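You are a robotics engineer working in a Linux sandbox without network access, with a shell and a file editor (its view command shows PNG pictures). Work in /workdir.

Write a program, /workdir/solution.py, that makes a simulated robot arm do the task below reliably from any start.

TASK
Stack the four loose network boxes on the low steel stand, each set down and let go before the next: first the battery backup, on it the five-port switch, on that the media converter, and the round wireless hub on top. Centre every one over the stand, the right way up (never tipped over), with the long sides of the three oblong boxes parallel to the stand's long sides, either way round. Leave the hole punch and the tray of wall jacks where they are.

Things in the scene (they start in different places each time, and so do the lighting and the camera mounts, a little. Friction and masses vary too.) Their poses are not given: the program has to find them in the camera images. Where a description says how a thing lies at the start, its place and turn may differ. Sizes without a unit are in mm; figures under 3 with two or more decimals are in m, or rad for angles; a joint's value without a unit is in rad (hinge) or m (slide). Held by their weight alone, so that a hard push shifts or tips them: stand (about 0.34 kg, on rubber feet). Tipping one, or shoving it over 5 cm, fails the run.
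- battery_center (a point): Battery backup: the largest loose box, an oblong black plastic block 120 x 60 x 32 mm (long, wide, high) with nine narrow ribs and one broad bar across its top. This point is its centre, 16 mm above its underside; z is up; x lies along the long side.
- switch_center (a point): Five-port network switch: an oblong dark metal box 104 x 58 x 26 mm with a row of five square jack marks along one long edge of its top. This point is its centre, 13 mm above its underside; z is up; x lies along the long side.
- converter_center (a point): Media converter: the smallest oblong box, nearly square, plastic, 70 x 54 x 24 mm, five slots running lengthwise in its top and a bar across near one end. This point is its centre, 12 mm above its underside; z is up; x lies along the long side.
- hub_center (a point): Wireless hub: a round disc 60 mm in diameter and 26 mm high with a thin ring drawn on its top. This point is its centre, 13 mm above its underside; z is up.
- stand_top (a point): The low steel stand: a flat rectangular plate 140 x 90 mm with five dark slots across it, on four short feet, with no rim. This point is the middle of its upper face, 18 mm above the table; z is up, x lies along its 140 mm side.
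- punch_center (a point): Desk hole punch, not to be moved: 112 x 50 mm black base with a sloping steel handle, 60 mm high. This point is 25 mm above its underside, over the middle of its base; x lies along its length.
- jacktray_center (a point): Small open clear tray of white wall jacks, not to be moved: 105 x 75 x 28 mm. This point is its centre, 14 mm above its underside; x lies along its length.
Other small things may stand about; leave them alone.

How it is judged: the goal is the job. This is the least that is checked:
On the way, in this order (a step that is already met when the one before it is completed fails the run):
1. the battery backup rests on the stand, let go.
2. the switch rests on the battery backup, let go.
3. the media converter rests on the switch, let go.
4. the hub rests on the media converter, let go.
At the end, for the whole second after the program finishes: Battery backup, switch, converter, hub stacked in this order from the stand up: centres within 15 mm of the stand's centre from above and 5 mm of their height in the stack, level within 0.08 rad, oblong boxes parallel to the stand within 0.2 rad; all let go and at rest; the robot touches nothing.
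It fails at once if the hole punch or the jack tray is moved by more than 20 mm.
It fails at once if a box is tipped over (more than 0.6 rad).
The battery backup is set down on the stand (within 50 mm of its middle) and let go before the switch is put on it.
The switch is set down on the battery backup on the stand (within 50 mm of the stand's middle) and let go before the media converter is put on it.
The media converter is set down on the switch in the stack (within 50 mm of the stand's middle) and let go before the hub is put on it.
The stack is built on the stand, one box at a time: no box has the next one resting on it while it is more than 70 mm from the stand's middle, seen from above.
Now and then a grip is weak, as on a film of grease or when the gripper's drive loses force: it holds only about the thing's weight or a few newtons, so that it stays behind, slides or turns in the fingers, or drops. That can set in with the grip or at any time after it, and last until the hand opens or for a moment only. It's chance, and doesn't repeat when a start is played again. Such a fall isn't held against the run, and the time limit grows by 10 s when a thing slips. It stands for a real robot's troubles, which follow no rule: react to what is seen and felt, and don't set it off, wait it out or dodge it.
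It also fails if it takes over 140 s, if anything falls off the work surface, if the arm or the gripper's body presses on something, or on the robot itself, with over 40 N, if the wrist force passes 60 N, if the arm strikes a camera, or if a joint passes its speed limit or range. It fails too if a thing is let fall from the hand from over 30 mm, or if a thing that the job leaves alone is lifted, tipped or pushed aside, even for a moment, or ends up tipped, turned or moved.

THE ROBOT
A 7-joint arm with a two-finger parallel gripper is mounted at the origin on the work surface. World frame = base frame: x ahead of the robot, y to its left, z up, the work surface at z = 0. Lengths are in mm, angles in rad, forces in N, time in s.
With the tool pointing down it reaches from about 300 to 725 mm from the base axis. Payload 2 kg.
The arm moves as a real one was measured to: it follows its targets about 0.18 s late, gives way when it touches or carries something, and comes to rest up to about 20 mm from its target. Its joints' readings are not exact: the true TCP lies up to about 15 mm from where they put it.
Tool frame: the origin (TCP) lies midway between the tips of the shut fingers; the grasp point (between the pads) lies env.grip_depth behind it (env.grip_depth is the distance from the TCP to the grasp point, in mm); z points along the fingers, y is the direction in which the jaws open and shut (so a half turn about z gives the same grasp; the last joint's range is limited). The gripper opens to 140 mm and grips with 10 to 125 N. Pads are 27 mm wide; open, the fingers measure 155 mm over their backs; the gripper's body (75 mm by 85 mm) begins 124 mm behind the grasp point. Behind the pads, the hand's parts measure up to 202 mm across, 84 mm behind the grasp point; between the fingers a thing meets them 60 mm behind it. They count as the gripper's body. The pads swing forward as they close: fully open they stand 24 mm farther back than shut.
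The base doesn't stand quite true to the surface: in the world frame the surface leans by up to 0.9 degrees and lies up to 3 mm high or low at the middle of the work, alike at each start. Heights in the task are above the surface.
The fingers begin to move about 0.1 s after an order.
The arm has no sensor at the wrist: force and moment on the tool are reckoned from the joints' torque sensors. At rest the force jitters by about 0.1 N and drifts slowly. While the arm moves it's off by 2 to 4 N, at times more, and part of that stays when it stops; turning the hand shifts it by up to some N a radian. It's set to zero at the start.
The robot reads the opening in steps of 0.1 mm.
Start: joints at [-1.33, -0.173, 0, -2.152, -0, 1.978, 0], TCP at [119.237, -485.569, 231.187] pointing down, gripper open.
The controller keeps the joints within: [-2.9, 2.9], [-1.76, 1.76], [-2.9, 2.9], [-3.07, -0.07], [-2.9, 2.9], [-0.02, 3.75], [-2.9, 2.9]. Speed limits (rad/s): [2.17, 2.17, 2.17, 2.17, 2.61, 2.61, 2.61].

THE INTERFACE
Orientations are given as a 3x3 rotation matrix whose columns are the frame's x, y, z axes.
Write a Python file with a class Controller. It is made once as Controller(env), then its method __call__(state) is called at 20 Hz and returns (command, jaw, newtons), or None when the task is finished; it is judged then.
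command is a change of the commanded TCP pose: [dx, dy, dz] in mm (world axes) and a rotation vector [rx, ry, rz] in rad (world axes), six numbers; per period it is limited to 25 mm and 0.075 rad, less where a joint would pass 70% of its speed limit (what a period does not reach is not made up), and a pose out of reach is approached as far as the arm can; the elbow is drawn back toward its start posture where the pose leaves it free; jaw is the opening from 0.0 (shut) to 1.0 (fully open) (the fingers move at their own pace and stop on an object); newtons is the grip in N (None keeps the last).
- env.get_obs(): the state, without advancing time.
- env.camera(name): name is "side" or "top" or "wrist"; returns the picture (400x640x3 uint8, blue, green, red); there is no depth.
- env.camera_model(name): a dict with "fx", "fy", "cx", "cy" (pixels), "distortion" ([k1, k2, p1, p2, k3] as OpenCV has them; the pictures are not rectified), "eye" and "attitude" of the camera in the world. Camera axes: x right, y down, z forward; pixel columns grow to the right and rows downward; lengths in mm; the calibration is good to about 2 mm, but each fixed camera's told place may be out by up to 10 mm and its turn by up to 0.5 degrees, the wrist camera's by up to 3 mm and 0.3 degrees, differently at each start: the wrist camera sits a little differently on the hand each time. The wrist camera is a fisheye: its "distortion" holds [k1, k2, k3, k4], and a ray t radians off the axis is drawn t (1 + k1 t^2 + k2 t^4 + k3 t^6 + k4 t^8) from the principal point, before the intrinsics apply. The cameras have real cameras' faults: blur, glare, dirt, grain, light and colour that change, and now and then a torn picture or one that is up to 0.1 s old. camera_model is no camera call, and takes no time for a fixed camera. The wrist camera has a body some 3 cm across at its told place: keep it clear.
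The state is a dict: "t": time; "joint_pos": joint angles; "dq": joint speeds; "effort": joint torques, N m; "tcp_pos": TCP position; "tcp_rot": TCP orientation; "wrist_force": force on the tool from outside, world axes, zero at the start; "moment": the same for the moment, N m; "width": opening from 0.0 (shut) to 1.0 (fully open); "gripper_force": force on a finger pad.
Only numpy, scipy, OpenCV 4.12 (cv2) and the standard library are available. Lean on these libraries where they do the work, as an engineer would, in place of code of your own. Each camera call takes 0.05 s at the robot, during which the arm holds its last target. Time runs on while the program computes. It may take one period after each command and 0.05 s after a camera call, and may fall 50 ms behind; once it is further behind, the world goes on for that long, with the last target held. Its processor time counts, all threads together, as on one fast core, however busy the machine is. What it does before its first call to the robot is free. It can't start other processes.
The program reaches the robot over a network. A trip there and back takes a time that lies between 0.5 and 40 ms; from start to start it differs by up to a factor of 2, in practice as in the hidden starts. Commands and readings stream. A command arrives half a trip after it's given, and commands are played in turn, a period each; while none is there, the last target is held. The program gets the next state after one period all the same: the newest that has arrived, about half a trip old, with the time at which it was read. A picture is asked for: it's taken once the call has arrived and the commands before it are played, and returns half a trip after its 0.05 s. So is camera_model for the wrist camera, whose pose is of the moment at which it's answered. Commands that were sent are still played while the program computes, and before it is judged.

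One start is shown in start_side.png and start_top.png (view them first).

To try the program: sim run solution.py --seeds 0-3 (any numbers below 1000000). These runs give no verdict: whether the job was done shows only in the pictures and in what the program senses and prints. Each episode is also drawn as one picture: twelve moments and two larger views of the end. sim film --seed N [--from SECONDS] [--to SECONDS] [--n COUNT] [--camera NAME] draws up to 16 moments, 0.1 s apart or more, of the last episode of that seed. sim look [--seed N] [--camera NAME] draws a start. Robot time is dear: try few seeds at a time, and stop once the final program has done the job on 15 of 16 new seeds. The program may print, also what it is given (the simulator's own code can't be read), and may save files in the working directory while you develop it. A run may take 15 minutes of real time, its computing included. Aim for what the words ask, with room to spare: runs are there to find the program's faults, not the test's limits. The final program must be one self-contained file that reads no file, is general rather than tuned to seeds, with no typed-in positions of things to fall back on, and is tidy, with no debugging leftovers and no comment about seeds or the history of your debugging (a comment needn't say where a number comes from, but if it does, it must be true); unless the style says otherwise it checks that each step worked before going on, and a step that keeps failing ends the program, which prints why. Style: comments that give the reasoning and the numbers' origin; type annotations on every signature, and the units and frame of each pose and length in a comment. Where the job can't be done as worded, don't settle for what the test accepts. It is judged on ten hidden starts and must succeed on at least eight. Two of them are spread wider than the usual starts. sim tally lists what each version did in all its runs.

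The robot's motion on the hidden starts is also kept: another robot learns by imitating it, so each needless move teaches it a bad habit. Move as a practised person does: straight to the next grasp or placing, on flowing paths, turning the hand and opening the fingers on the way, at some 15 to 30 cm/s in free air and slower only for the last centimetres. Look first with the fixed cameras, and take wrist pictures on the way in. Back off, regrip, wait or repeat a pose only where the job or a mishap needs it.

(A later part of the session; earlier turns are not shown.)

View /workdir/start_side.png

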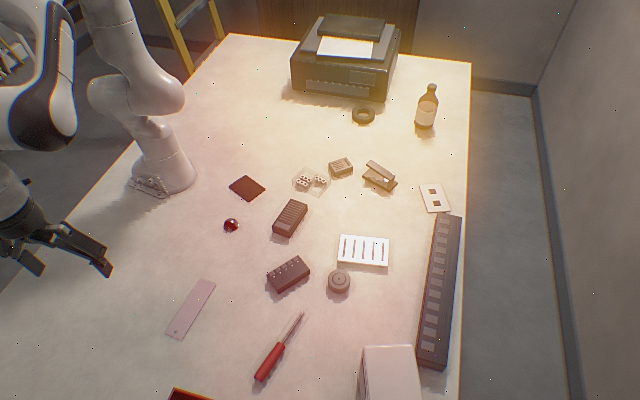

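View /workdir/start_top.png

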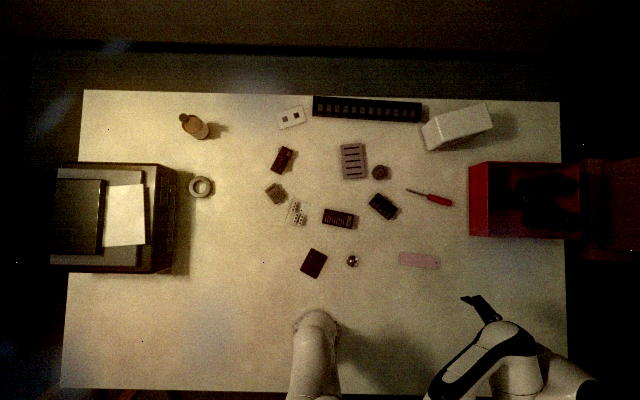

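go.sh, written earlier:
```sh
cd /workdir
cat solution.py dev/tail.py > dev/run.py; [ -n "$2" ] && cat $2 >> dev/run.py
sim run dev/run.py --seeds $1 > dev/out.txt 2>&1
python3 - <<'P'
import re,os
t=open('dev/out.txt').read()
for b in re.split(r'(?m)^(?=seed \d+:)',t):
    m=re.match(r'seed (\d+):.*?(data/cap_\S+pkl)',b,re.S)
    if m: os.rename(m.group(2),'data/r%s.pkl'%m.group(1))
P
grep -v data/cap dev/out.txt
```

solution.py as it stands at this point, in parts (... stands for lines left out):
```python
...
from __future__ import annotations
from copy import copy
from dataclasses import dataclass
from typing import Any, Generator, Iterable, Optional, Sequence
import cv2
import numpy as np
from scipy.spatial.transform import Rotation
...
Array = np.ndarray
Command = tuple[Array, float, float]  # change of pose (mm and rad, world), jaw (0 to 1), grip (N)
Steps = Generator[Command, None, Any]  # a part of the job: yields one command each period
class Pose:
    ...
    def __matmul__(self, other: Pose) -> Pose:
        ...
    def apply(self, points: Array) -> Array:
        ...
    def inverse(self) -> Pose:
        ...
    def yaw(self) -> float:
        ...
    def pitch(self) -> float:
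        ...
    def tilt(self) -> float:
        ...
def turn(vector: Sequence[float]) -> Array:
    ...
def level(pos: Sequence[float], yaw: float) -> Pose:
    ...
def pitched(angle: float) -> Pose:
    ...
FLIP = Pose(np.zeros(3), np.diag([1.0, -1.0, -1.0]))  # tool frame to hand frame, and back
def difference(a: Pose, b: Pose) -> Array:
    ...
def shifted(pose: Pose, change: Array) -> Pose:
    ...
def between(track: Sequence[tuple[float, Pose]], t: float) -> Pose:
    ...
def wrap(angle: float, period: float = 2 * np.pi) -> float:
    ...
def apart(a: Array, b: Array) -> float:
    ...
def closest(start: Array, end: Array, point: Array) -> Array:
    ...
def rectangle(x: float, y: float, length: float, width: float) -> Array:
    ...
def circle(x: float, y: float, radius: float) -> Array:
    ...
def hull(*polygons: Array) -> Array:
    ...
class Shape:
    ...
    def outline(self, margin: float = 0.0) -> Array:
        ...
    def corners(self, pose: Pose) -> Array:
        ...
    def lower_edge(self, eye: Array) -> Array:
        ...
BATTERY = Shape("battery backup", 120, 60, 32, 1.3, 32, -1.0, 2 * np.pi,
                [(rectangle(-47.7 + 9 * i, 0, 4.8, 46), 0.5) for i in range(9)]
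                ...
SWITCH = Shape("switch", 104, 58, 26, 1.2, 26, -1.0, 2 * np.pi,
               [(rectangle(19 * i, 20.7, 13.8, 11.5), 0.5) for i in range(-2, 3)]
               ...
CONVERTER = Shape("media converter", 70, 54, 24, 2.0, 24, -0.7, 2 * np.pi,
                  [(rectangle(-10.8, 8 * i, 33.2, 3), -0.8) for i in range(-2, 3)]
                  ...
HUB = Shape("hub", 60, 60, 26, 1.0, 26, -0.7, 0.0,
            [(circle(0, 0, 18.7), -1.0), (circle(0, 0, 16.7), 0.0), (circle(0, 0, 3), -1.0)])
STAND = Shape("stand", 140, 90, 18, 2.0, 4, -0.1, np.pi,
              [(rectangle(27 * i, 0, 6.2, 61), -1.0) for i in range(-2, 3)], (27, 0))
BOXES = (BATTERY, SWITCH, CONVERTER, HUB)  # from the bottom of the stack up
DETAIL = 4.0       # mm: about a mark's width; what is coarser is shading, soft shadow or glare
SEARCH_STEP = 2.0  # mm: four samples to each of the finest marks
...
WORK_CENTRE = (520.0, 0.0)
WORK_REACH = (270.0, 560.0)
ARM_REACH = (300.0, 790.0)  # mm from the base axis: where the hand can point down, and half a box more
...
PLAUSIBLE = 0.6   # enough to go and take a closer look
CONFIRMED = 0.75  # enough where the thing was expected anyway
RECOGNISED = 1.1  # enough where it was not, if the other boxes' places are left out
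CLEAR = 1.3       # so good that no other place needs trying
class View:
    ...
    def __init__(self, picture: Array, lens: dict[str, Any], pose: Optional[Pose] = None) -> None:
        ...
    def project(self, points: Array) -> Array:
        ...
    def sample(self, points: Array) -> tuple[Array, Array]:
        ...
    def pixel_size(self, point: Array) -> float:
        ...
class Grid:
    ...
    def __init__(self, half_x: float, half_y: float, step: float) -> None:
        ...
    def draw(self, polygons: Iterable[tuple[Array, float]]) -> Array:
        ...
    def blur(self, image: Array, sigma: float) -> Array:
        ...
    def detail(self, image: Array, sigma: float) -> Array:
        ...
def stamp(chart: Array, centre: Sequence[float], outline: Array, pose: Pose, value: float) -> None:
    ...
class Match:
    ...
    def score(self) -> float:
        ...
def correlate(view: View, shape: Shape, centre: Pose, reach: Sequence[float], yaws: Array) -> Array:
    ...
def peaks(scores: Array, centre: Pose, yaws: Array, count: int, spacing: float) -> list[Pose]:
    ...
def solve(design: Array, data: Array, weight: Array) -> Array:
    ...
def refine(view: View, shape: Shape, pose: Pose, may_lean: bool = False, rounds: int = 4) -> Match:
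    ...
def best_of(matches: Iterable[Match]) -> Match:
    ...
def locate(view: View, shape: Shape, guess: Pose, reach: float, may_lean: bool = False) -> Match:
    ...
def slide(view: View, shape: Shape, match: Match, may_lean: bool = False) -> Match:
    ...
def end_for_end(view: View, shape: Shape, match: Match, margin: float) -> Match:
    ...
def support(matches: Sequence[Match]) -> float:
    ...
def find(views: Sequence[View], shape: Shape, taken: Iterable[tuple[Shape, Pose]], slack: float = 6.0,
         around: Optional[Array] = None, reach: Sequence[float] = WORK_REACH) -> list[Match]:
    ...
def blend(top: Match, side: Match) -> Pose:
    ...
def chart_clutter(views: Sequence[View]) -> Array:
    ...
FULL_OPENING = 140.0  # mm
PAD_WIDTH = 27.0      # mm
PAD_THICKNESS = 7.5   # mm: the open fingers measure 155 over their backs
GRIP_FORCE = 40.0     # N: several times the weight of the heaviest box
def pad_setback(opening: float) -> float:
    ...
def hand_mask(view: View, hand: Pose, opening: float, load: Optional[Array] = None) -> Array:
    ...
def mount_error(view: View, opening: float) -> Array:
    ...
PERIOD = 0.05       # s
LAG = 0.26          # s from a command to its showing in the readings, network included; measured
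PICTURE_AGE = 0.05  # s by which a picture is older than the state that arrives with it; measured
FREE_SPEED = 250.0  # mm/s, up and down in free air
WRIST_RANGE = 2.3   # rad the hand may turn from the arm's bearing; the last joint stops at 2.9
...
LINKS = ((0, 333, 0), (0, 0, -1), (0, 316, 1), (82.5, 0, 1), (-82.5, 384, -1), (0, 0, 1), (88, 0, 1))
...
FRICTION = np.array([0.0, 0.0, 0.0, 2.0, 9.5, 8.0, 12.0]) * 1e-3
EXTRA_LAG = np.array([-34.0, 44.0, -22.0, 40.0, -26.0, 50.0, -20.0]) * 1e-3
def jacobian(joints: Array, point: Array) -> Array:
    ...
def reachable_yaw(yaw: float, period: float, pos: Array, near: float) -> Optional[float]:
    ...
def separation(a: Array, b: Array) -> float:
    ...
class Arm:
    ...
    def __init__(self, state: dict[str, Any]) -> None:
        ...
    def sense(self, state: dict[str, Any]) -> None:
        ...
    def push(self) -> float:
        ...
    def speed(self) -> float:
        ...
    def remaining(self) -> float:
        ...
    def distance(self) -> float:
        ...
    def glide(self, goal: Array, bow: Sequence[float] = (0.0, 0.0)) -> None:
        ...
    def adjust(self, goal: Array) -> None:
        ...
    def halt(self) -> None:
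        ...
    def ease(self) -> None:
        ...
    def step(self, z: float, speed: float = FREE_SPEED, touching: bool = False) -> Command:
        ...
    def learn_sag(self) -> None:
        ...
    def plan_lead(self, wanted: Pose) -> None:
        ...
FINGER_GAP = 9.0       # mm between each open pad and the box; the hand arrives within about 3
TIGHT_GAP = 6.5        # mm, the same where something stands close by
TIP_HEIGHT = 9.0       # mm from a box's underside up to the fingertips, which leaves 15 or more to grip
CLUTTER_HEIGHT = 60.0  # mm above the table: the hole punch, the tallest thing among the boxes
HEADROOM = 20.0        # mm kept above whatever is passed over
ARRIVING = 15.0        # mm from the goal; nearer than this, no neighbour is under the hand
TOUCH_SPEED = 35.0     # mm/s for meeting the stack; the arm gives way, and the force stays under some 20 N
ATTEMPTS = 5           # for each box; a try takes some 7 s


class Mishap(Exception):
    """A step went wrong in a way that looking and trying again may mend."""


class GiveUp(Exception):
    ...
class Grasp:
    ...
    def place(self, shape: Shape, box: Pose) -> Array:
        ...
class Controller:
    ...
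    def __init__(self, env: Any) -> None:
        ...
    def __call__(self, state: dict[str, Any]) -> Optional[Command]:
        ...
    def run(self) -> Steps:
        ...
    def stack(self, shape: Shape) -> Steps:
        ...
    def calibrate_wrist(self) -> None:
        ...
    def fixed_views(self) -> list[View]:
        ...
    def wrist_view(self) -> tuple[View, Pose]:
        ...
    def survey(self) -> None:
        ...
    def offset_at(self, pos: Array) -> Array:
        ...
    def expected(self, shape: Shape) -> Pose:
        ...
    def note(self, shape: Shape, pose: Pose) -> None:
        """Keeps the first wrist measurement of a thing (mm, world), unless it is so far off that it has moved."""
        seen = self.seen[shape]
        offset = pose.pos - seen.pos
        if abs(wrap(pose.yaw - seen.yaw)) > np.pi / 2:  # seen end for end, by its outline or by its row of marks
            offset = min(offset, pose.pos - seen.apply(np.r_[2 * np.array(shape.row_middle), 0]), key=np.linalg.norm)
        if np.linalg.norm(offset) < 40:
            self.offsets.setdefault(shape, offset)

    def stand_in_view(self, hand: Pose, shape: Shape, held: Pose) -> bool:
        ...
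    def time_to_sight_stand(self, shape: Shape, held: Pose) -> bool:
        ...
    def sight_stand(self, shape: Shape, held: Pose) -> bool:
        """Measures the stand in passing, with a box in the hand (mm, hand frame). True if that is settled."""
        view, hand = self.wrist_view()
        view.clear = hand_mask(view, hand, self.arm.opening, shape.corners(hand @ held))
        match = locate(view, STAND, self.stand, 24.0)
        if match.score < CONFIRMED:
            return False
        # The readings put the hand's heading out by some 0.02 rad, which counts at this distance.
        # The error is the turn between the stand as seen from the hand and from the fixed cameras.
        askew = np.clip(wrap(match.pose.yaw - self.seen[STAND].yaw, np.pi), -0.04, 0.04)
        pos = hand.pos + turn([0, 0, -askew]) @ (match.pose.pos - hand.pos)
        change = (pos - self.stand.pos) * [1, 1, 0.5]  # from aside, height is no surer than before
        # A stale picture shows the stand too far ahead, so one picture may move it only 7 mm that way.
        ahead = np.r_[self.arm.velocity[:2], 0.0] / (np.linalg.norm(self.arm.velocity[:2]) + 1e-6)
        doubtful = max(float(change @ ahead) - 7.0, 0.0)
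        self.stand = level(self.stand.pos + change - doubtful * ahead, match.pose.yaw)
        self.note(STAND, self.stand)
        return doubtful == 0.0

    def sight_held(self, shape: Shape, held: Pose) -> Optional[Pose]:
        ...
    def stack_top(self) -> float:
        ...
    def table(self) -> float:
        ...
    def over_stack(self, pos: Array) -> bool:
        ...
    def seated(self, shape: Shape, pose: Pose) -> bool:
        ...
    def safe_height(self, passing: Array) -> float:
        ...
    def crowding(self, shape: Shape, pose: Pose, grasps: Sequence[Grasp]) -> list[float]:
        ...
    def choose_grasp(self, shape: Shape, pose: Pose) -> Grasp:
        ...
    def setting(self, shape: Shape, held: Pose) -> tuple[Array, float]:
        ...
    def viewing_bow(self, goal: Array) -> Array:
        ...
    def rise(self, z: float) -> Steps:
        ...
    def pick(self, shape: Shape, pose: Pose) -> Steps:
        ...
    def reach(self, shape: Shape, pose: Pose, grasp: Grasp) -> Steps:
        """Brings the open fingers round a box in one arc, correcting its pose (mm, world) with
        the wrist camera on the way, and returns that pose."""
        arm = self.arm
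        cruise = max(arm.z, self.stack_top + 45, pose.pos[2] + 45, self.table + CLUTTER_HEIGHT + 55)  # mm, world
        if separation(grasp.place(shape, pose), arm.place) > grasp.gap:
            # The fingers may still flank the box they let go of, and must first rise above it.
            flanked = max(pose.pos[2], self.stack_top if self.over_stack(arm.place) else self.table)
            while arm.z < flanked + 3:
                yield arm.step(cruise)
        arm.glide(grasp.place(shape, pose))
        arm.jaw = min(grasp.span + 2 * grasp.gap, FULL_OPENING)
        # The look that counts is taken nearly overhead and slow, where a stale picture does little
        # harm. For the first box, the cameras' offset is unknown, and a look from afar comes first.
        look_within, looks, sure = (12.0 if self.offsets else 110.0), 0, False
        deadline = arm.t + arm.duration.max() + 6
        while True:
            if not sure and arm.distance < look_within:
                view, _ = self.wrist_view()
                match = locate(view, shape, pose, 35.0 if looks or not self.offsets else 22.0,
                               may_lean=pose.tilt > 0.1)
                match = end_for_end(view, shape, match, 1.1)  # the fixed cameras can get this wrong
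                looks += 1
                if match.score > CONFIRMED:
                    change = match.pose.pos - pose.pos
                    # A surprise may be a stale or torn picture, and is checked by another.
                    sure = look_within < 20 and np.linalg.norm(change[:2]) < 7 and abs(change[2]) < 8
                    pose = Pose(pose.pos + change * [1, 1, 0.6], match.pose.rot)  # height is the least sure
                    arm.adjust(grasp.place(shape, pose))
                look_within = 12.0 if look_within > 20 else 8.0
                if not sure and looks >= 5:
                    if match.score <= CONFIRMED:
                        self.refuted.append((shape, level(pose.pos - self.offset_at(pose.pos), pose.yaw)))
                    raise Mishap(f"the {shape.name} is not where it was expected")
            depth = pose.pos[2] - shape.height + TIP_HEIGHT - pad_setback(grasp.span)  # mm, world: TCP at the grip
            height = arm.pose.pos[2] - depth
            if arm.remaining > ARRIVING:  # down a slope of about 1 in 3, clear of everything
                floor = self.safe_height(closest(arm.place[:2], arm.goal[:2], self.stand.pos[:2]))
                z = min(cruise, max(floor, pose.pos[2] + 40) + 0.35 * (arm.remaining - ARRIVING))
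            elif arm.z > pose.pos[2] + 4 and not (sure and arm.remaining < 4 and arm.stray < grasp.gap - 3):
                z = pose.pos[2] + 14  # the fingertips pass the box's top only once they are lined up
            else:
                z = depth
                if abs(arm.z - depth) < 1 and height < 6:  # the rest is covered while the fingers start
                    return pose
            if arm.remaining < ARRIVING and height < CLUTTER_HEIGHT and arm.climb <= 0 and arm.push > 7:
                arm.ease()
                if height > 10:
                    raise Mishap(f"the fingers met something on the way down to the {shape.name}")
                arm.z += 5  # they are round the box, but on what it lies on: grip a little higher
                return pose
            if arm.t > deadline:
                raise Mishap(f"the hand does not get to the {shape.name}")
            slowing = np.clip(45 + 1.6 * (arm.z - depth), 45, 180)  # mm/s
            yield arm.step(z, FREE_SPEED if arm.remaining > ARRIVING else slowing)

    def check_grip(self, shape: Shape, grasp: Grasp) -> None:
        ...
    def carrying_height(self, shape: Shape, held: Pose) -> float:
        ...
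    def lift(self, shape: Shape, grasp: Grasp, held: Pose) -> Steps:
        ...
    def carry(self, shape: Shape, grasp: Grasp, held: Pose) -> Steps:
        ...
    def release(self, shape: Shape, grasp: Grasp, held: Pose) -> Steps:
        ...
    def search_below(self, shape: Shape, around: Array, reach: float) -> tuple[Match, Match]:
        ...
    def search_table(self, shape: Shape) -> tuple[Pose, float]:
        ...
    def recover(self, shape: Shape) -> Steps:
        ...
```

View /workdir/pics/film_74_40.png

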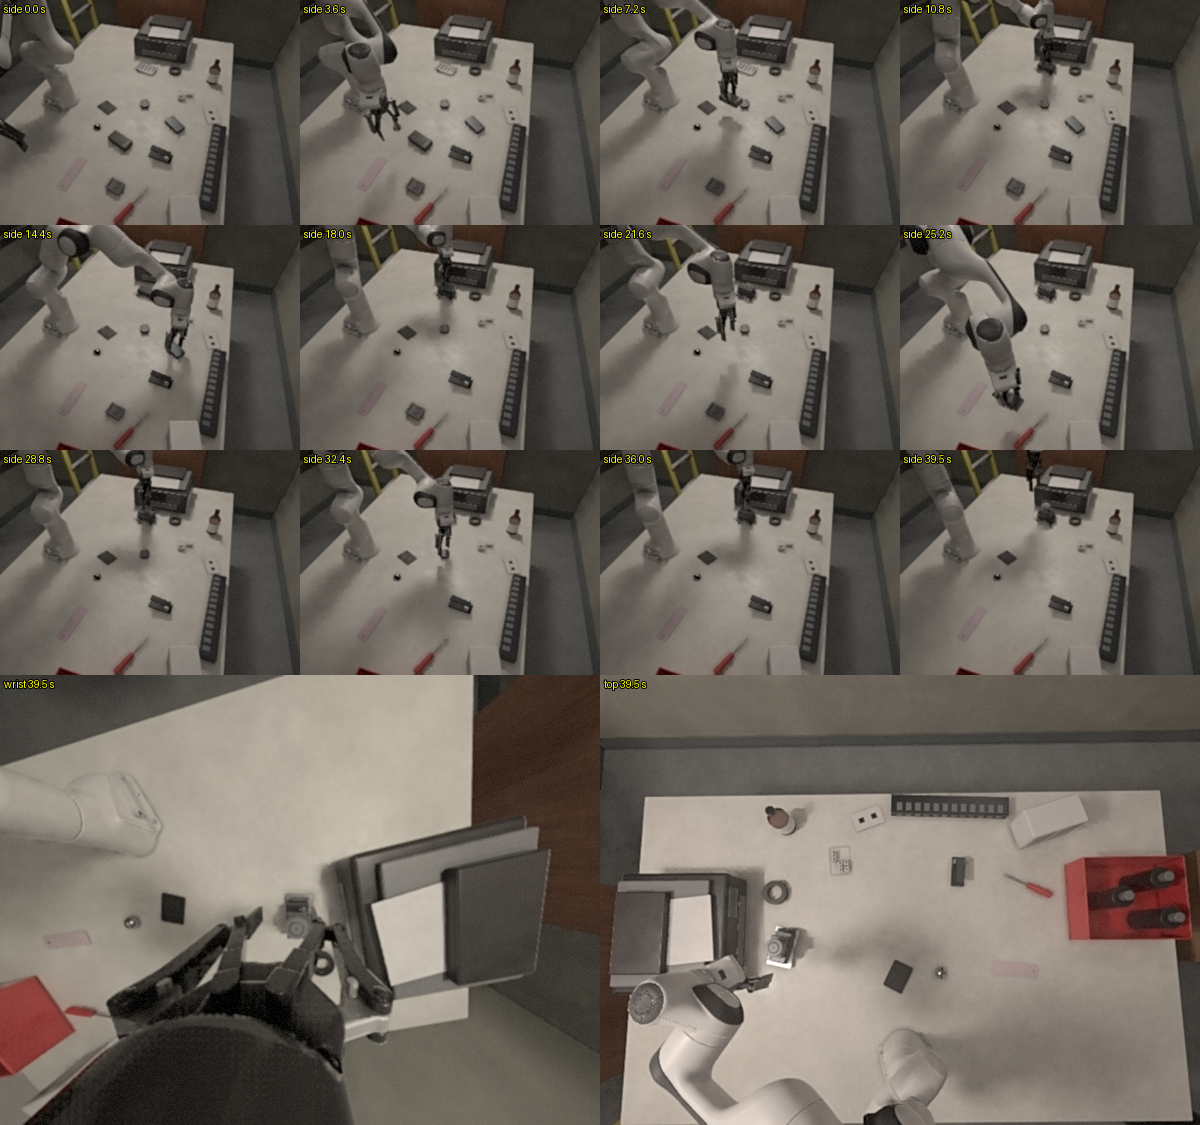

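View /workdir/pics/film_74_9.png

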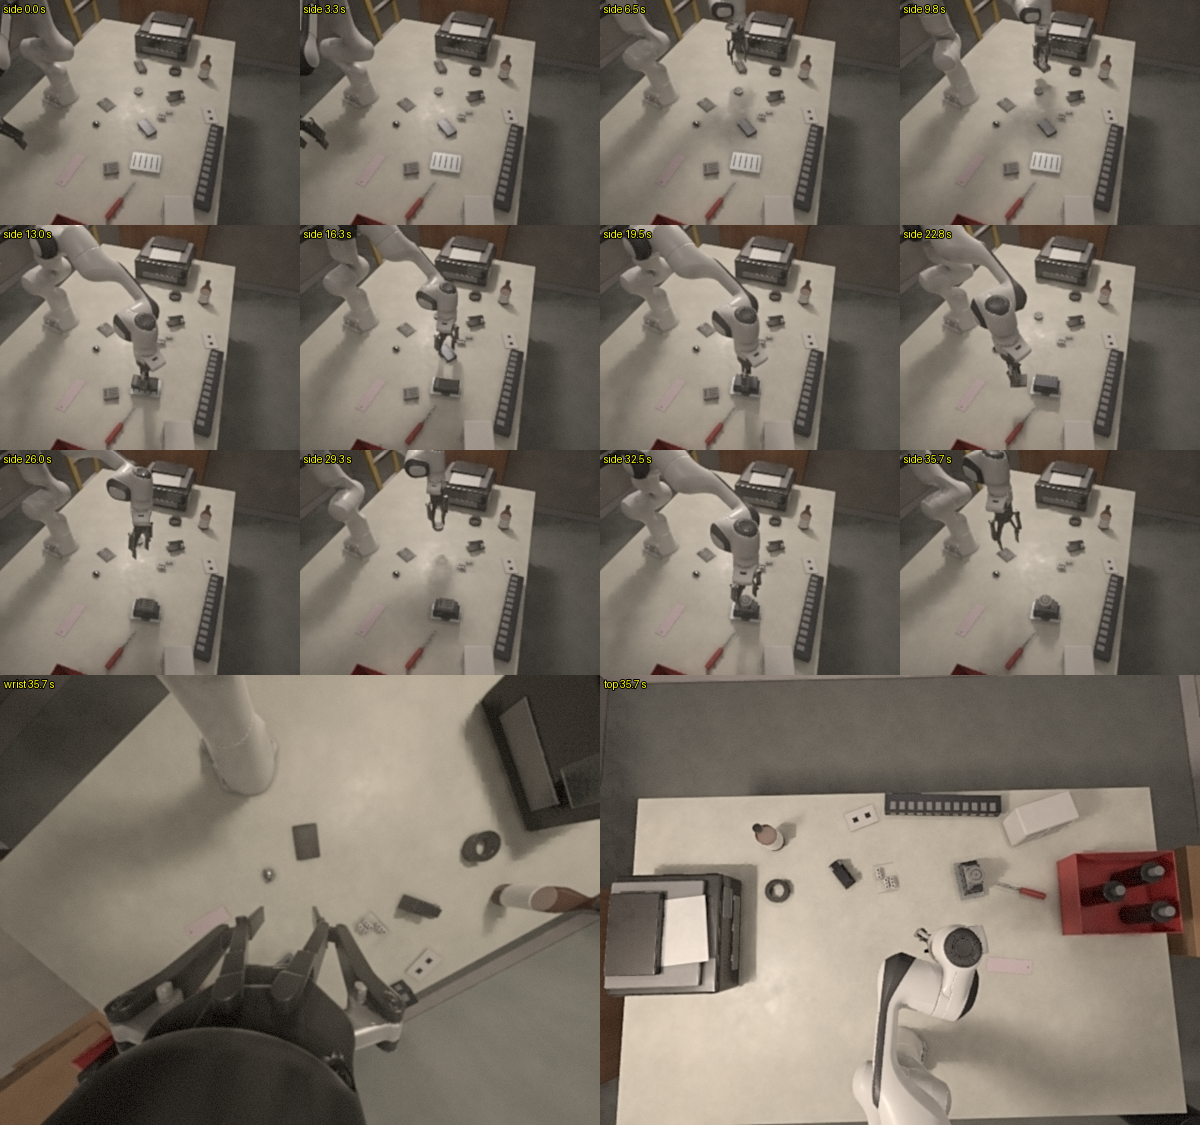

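```bash
cd /workdir && python3 - <<'E'
s=open('solution.py').read()
def R(a,b):
    global s
    assert s.count(a)==1,(s.count(a),a); s=s.replace(a,b)
R('''        self.note(STAND, self.stand)
        return doubtful == 0.0''','''        if not doubtful:
            self.note(STAND, self.stand)
        return not doubtful''')
R("35.0 if looks or not self.offsets else 22.0","40.0 if looks or not self.offsets else 22.0")
R("if np.linalg.norm(offset) < 40:","if np.linalg.norm(offset) < 45:")
R("ATTEMPTS = 5           # for each box; a try takes some 7 s","ATTEMPTS = 6           # for each box; a try takes 3 to 8 s")
open('solution.py','w').write(s)
E
cat > dev/drop.py <<'E'
TRUTH=1
_D=Controller
class Controller(_D):
    plan={0:110,1:100,2:12,3:120}
    def __call__(s,st):
        r=super().__call__(st); k=len(s.stacked)
        if r is not None and s.phase=='carry' and k in s.plan and s.arm.distance<s.plan[k]:
            del s.plan[k]; s.until=s.arm.t+.16; s.w=st['width']+.04; print('  DROP',s.arm.t,s.arm.pose.pos)
        if r is not None and s.arm.t<getattr(s,'until',0): r=(r[0],s.w,r[2])
        return r
E
bash dev/go.sh 21,22 dev/drop.py
```

```text
seed 21: ran (35.46 s, 8.19 s of it while the program computed)
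  peaks (forces smoothed over 0.04 s; joint_speed as a share of its limit): {'wrist_N': 11.86, 'joint_speed': 0.58}
  printed:
      5.0 reach bat d= [ 0.5 -6.3  3.6] yaw 0.01 tilt [ 0. -0.] fit 0.67 0.91 seen 0.82 v [162. 135. -93.] 79ms
      5.8 reach bat d= [1.9 0.  1.2] yaw 0.00 tilt [-0. -0.] fit 0.72 0.94 seen 0.89 v [  25.   63. -124.] 52ms
      == gripped: track [ 2.7 -0.3] w 58.3 held [-1.6  0.  26.1] gap 9.0 shift 0.0
      8.2 sight_stand sta d= [-4.1 -5.5  1. ] yaw 0.04 tilt [-0.  0.] fit 0.49 0.92 seen 0.99 v [-320.   92.  -29.] 43ms
      DROP 8.3083 [546.6  48.  100. ]
      8.7 sight_held bat d= [37.2  3.2 -1.2] yaw 0.09 tilt [-9.8 -7.8] fit 0.13 0.18 seen 0.43 v [-174.   80.   -6.] 79ms
      8.7 sight_held bat d= [ 21.1   3.1 -24.1] yaw -0.01 tilt [20.5 -1. ] fit 0.13 0.28 seen 0.65 v [-174.   80.   -6.] 92ms
      8.7 sight_held bat d= [-1.7 -3.3  0.1] yaw 0.00 tilt [-26.4   3.2] fit 0.12 0.14 seen 0.78 v [-174.   80.   -6.] 68ms
      8.7 held None 274ms
    8.9 s: the battery backup slipped from the fingers.
      found [496.2  72.4  53.2] 0.03
    9.6 s: the battery backup is not in its place yet.
      10.6 reach bat d= [-1.1 -1.2 -0. ] yaw 0.00 tilt [-0. -0.] fit 0.71 0.97 seen 0.96 v [  55.  -24. -159.] 36ms
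      == gripped: track [0.7 0.1] w 58.3 held [-15.7   0.   24.2] gap 6.5 shift 15.0
      12.4 held (array([1. , 0.5, 0.2]), -0.0) 31ms
      14.5 release bat d= [1.4 0.1 0.1] yaw -0.00 tilt [0. 0.] fit 0.66 0.95 seen 0.87 v [15.  2.  9.] 43ms
      == placed: push 20 track [-0.2 -0.4] box-target [ 1.2 -0.3  0.1]
      16.3 reach swi d= [-1.3 -1.7  1.7] yaw 0.01 tilt [-0.  0.] fit 0.28 0.55 seen 0.99 v [  17.  -47. -149.] 75ms
      == gripped: track [ 2.8 -0.1] w 55.8 held [-1.2  0.  16.9] gap 9.0 shift 0.0
      DROP 18.5667 [521.9   8.3 103. ]
      18.9 sight_held swi d= [ -2.8 -11.9 -16.2] yaw -0.10 tilt [10.4 -5.8] fit 0.16 0.44 seen 0.89 v [-105.  113.   26.] 63ms
      18.9 sight_held swi d= [-11.  -11.9  -9.2] yaw -0.10 tilt [15.2 -0.2] fit 0.11 0.41 seen 0.88 v [-105.  113.   26.] 59ms
      18.9 sight_held swi d= [0.3 5.8 5.6] yaw -0.01 tilt [-5.4 -6.1] fit 0.08 0.11 seen 0.76 v [-105.  113.   26.] 59ms
      18.9 held None 215ms
    19.1 s: the switch slipped from the fingers.
      found [462.1 -58.8  17.7] 3.10
    22.8 s: the switch is not in its place yet.
      25.7 reach swi d= [ 8.1  4.  20.7] yaw 0.03 tilt [ 0. -0.] fit 0.41 -0.02 seen 0.98 v [  -5.  -78. -177.] 75ms
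      25.9 reach swi d= [ 8.3  3.  19.6] yaw 0.04 tilt [ 0. -0.] fit 0.37 0.04 seen 0.92 v [-15.  -2. -98.] 83ms
      26.1 reach swi d= [10.7  2.2 12.9] yaw 0.04 tilt [-0. -0.] fit 0.34 0.01 seen 0.90 v [  1.  -1. -25.] 88ms
      26.3 reach swi d= [11.1  2.2 11.4] yaw 0.04 tilt [-0. -0.] fit 0.34 0.01 seen 0.90 v [ -4.   2. -25.] 67ms
      26.4 reach swi d= [11.5  2.2 10.1] yaw 0.04 tilt [-0. -0.] fit 0.33 0.02 seen 0.90 v [  1.   4. -35.] 63ms
    26.4 s: the switch is not where it was expected.
    Stopped: the switch is nowhere to be seen the right way up.
    t 30.1917 {'bat': array([ 2.3, -6.3,  2.9]), 'sta': array([-0.5, -6.7,  3.4]), 'swi': array([ 0. , -8.2,  4.1])}
seed 22: stopped at 47.78 s: the program stopped with an error, or used up its computing time (47.78 s, 15.54 s of it while the program computed)
  peaks (forces smoothed over 0.04 s; joint_speed as a share of its limit): {'wrist_N': 9.91, 'joint_speed': 0.7}
  printed:
    Traceback (most recent call last):
      File "/workdir/dev/run.py", line 1340, in __call__
        r=super().__call__(st); k=len(s.stacked)
      File "/workdir/dev/run.py", line 1332, in __call__
    OSError: [Errno 27] File too large
      3.6 reach bat d= [ 0.7 -5.7 12.6] yaw 0.02 tilt [ 0. -0.] fit 0.52 0.90 seen 0.33 v [ 215.  135. -117.] 56ms
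      4.2 reach bat d= [ 6.2  0.7 -5.2] yaw 0.01 tilt [0. 0.] fit 0.63 0.88 seen 0.94 v [  79.   59. -119.] 32ms
      == gripped: track [-0.5 -0.5] w 58.3 held [ 0.5  0.  25.1] gap 9.0 shift 0.0
      DROP 6.325 [ 578.6 -262.4  113.5]
      6.6 sight_held bat d= [-28.9   1.6  14.1] yaw -0.01 tilt [13.9  6.2] fit 0.07 0.35 seen 0.85 v [238.  59. -67.] 75ms
      6.6 sight_held bat d= [-16.1   3.5  -2. ] yaw -0.06 tilt [16. 10.] fit 0.22 0.36 seen 0.81 v [238.  59. -67.] 72ms
      6.6 sight_held bat d= [ 2.5  6.9 -7.9] yaw 0.07 tilt [-24.8   7.7] fit 0.35 0.38 seen 0.74 v [238.  59. -67.] 64ms
      6.6 held None 244ms
      6.9 sight_held bat d= [17.8 19.3 16.2] yaw 0.01 tilt [-12.3  -2.1] fit 0.07 0.50 seen 0.45 v [ 34. -12. -34.] 87ms
      6.9 sight_held bat d= [-31.    2.9  -2.8] yaw -0.06 tilt [19.4  9.7] fit 0.20 0.39 seen 0.86 v [ 34. -12. -34.] 84ms
      6.9 sight_held bat d= [-5.7  1.5  3.6] yaw -0.00 tilt [-24.3 -11.2] fit 0.11 0.28 seen 0.77 v [ 34. -12. -34.] 79ms
      6.9 held None 291ms
    7.3 s: the battery backup slipped from the fingers.
      found [ 646.7 -239.7   53.6] -2.87
    8.0 s: the battery backup is not in its place yet.
      8.8 reach bat d= [-0.8  1.4  0.4] yaw 0.00 tilt [0. 0.] fit 0.66 0.89 seen 0.94 v [ -83.  -24. -109.] 48ms
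      == gripped: track [-3.4  0.1] w 58.2 held [ 3.3  0.  22.9] gap 9.0 shift 0.0
      10.6 held (array([ 1.3,  0.3, -0.1]), 0.0) 32ms
      11.8 release bat d= [ 0.5 -0.1 -0.4] yaw 0.00 tilt [0. 0.] fit 0.63 0.91 seen 0.83 v [12. -9. 13.] 36ms
      == placed: push 10 track [-1.6  2.3] box-target [-1.   2.2 -0.7]
      13.5 reach swi d= [ 2.3  0.5 -2.2] yaw 0.02 tilt [0. 0.] fit 0.42 0.85 seen 0.96 v [  -1.  108. -129.] 64ms
      == gripped: track [-0.2  0.2] w 55.8 held [ 0.1  0.  15.9] gap 9.0 shift 0.0
      DROP 15.825 [ 681.7 -139.4  104.3]
      16.1 held (array([ 1.2,  0.2, -5.6]), -0.0) 44ms
    16.3 s: the switch slipped from the fingers.
      found [ 681.3 -255.8   15.4] -1.30
    20.2 s: the switch is not in its place yet.
      23.1 reach swi d= [-5.7 21.3  3.4] yaw 0.02 tilt [ 0. -0.] fit 0.14 0.31 seen 0.95 v [ -19.   -5. -225.] 95ms
      23.8 reach swi d= [-45.2  37.9  21.8] yaw 0.02 tilt [ 0. -0.] fit 0.21 0.25 seen 0.50 v [  3. -26. -33.] 84ms
      24.1 reach swi d= [-46.   50.1  -7.6] yaw 0.03 tilt [ 0. -0.] fit 0.20 0.34 seen 0.43 v [  1.  -8. -21.] 83ms
      24.2 reach swi d= [-35.1   5.9   5.9] yaw 0.01 tilt [ 0. -0.] fit 0.11 0.27 seen 0.75 v [  5.   5. -28.] 67ms
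      24.4 reach swi d= [-45.2  45.   -9. ] yaw -0.00 tilt [ 0. -0.] fit 0.18 0.29 seen 0.43 v [ -1.   2. -53.] 84ms
    24.4 s: the switch is not where it was expected.
      found [ 618.5 -261.9   24.1] -1.29
    28.7 s: the switch is not in its place yet.
      32.3 reach swi d= [ 9.1 17.  -3.2] yaw -0.04 tilt [-14.2  10.4] fit 0.11 0.21 seen 1.00 v [-44.   3. -26.] 91ms
      32.5 reach swi d= [41.8  4.7 -0.4] yaw -0.01 tilt [4.8 2.1] fit 0.20 0.29 seen 1.00 v [-25.   3. -44.] 100ms
      32.7 reach swi d= [43.3  5.1 -3.1] yaw -0.02 tilt [2.4 1.3] fit 0.19 0.28 seen 1.00 v [-16.   4. -37.] 71ms
      32.9 reach swi d= [ 5.1 12.9  0.7] yaw 0.01 tilt [-12.8   9.6] fit 0.08 0.30 seen 1.00 v [-13.   4. -43.] 67ms
      33.0 reach swi d= [-5.8 48.6  4.5] yaw 0.00 tilt [-19.6  -3.9] fit 0.05 0.29 seen 0.78 v [-13.   6. -51.] 91ms
    33.0 s: the switch is not where it was expected.
      found [ 682.2 -253.3   25.3] 1.86
    36.3 s: the switch is not in its place yet.
      39.5 reach swi d= [ 2.9 -3.9 -4.5] yaw -0.01 tilt [-0.  0.] fit 0.17 0.18 seen 0.96 v [ 54.  -7. -80.] 63ms
      39.6 reach swi d= [21.2  2.1 -2.7] yaw -0.00 tilt [-0.  0.] fit 0.18 0.18 seen 0.79 v [  23.   -7. -138.] 68ms
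      39.8 reach swi d= [20.8  2.  -0.6] yaw -0.01 tilt [-0.  0.] fit 0.18 0.18 seen 0.76 v [   4.   -4. -104.] 80ms
      40.0 reach swi d= [21.6  2.2  0.7] yaw -0.01 tilt [-0.  0.] fit 0.18 0.20 seen 0.75 v [ 6. -1. -5.] 64ms
      40.1 reach swi d= [21.8  2.1  0.7] yaw -0.01 tilt [-0.  0.] fit 0.18 0.19 seen 0.75 v [ 1. -1. -4.] 83ms
    40.1 s: the switch is not where it was expected.
    Stopped: the switch is nowhere to be seen the right way up.
    t 43.9083 {'bat': array([ 6.9, -5. ,  4.4]), 'swi': array([ 9.2, -4.5,  3.1])}
seed 21 drawn, picture: /workdir/pics/film_76_21.png
seed 22 drawn, picture: /workdir/pics/film_76_22.png
2 run
Traceback (most recent call last):
  File "<stdin>", line 5, in <module>
FileNotFoundError: [Errno 2] No such file or directory: 'data/cap_%d_%d.pkl' -> 'data/r22.pkl'
```

View /workdir/pics/film_76_21.png

View /workdir/pics/film_76_22.png

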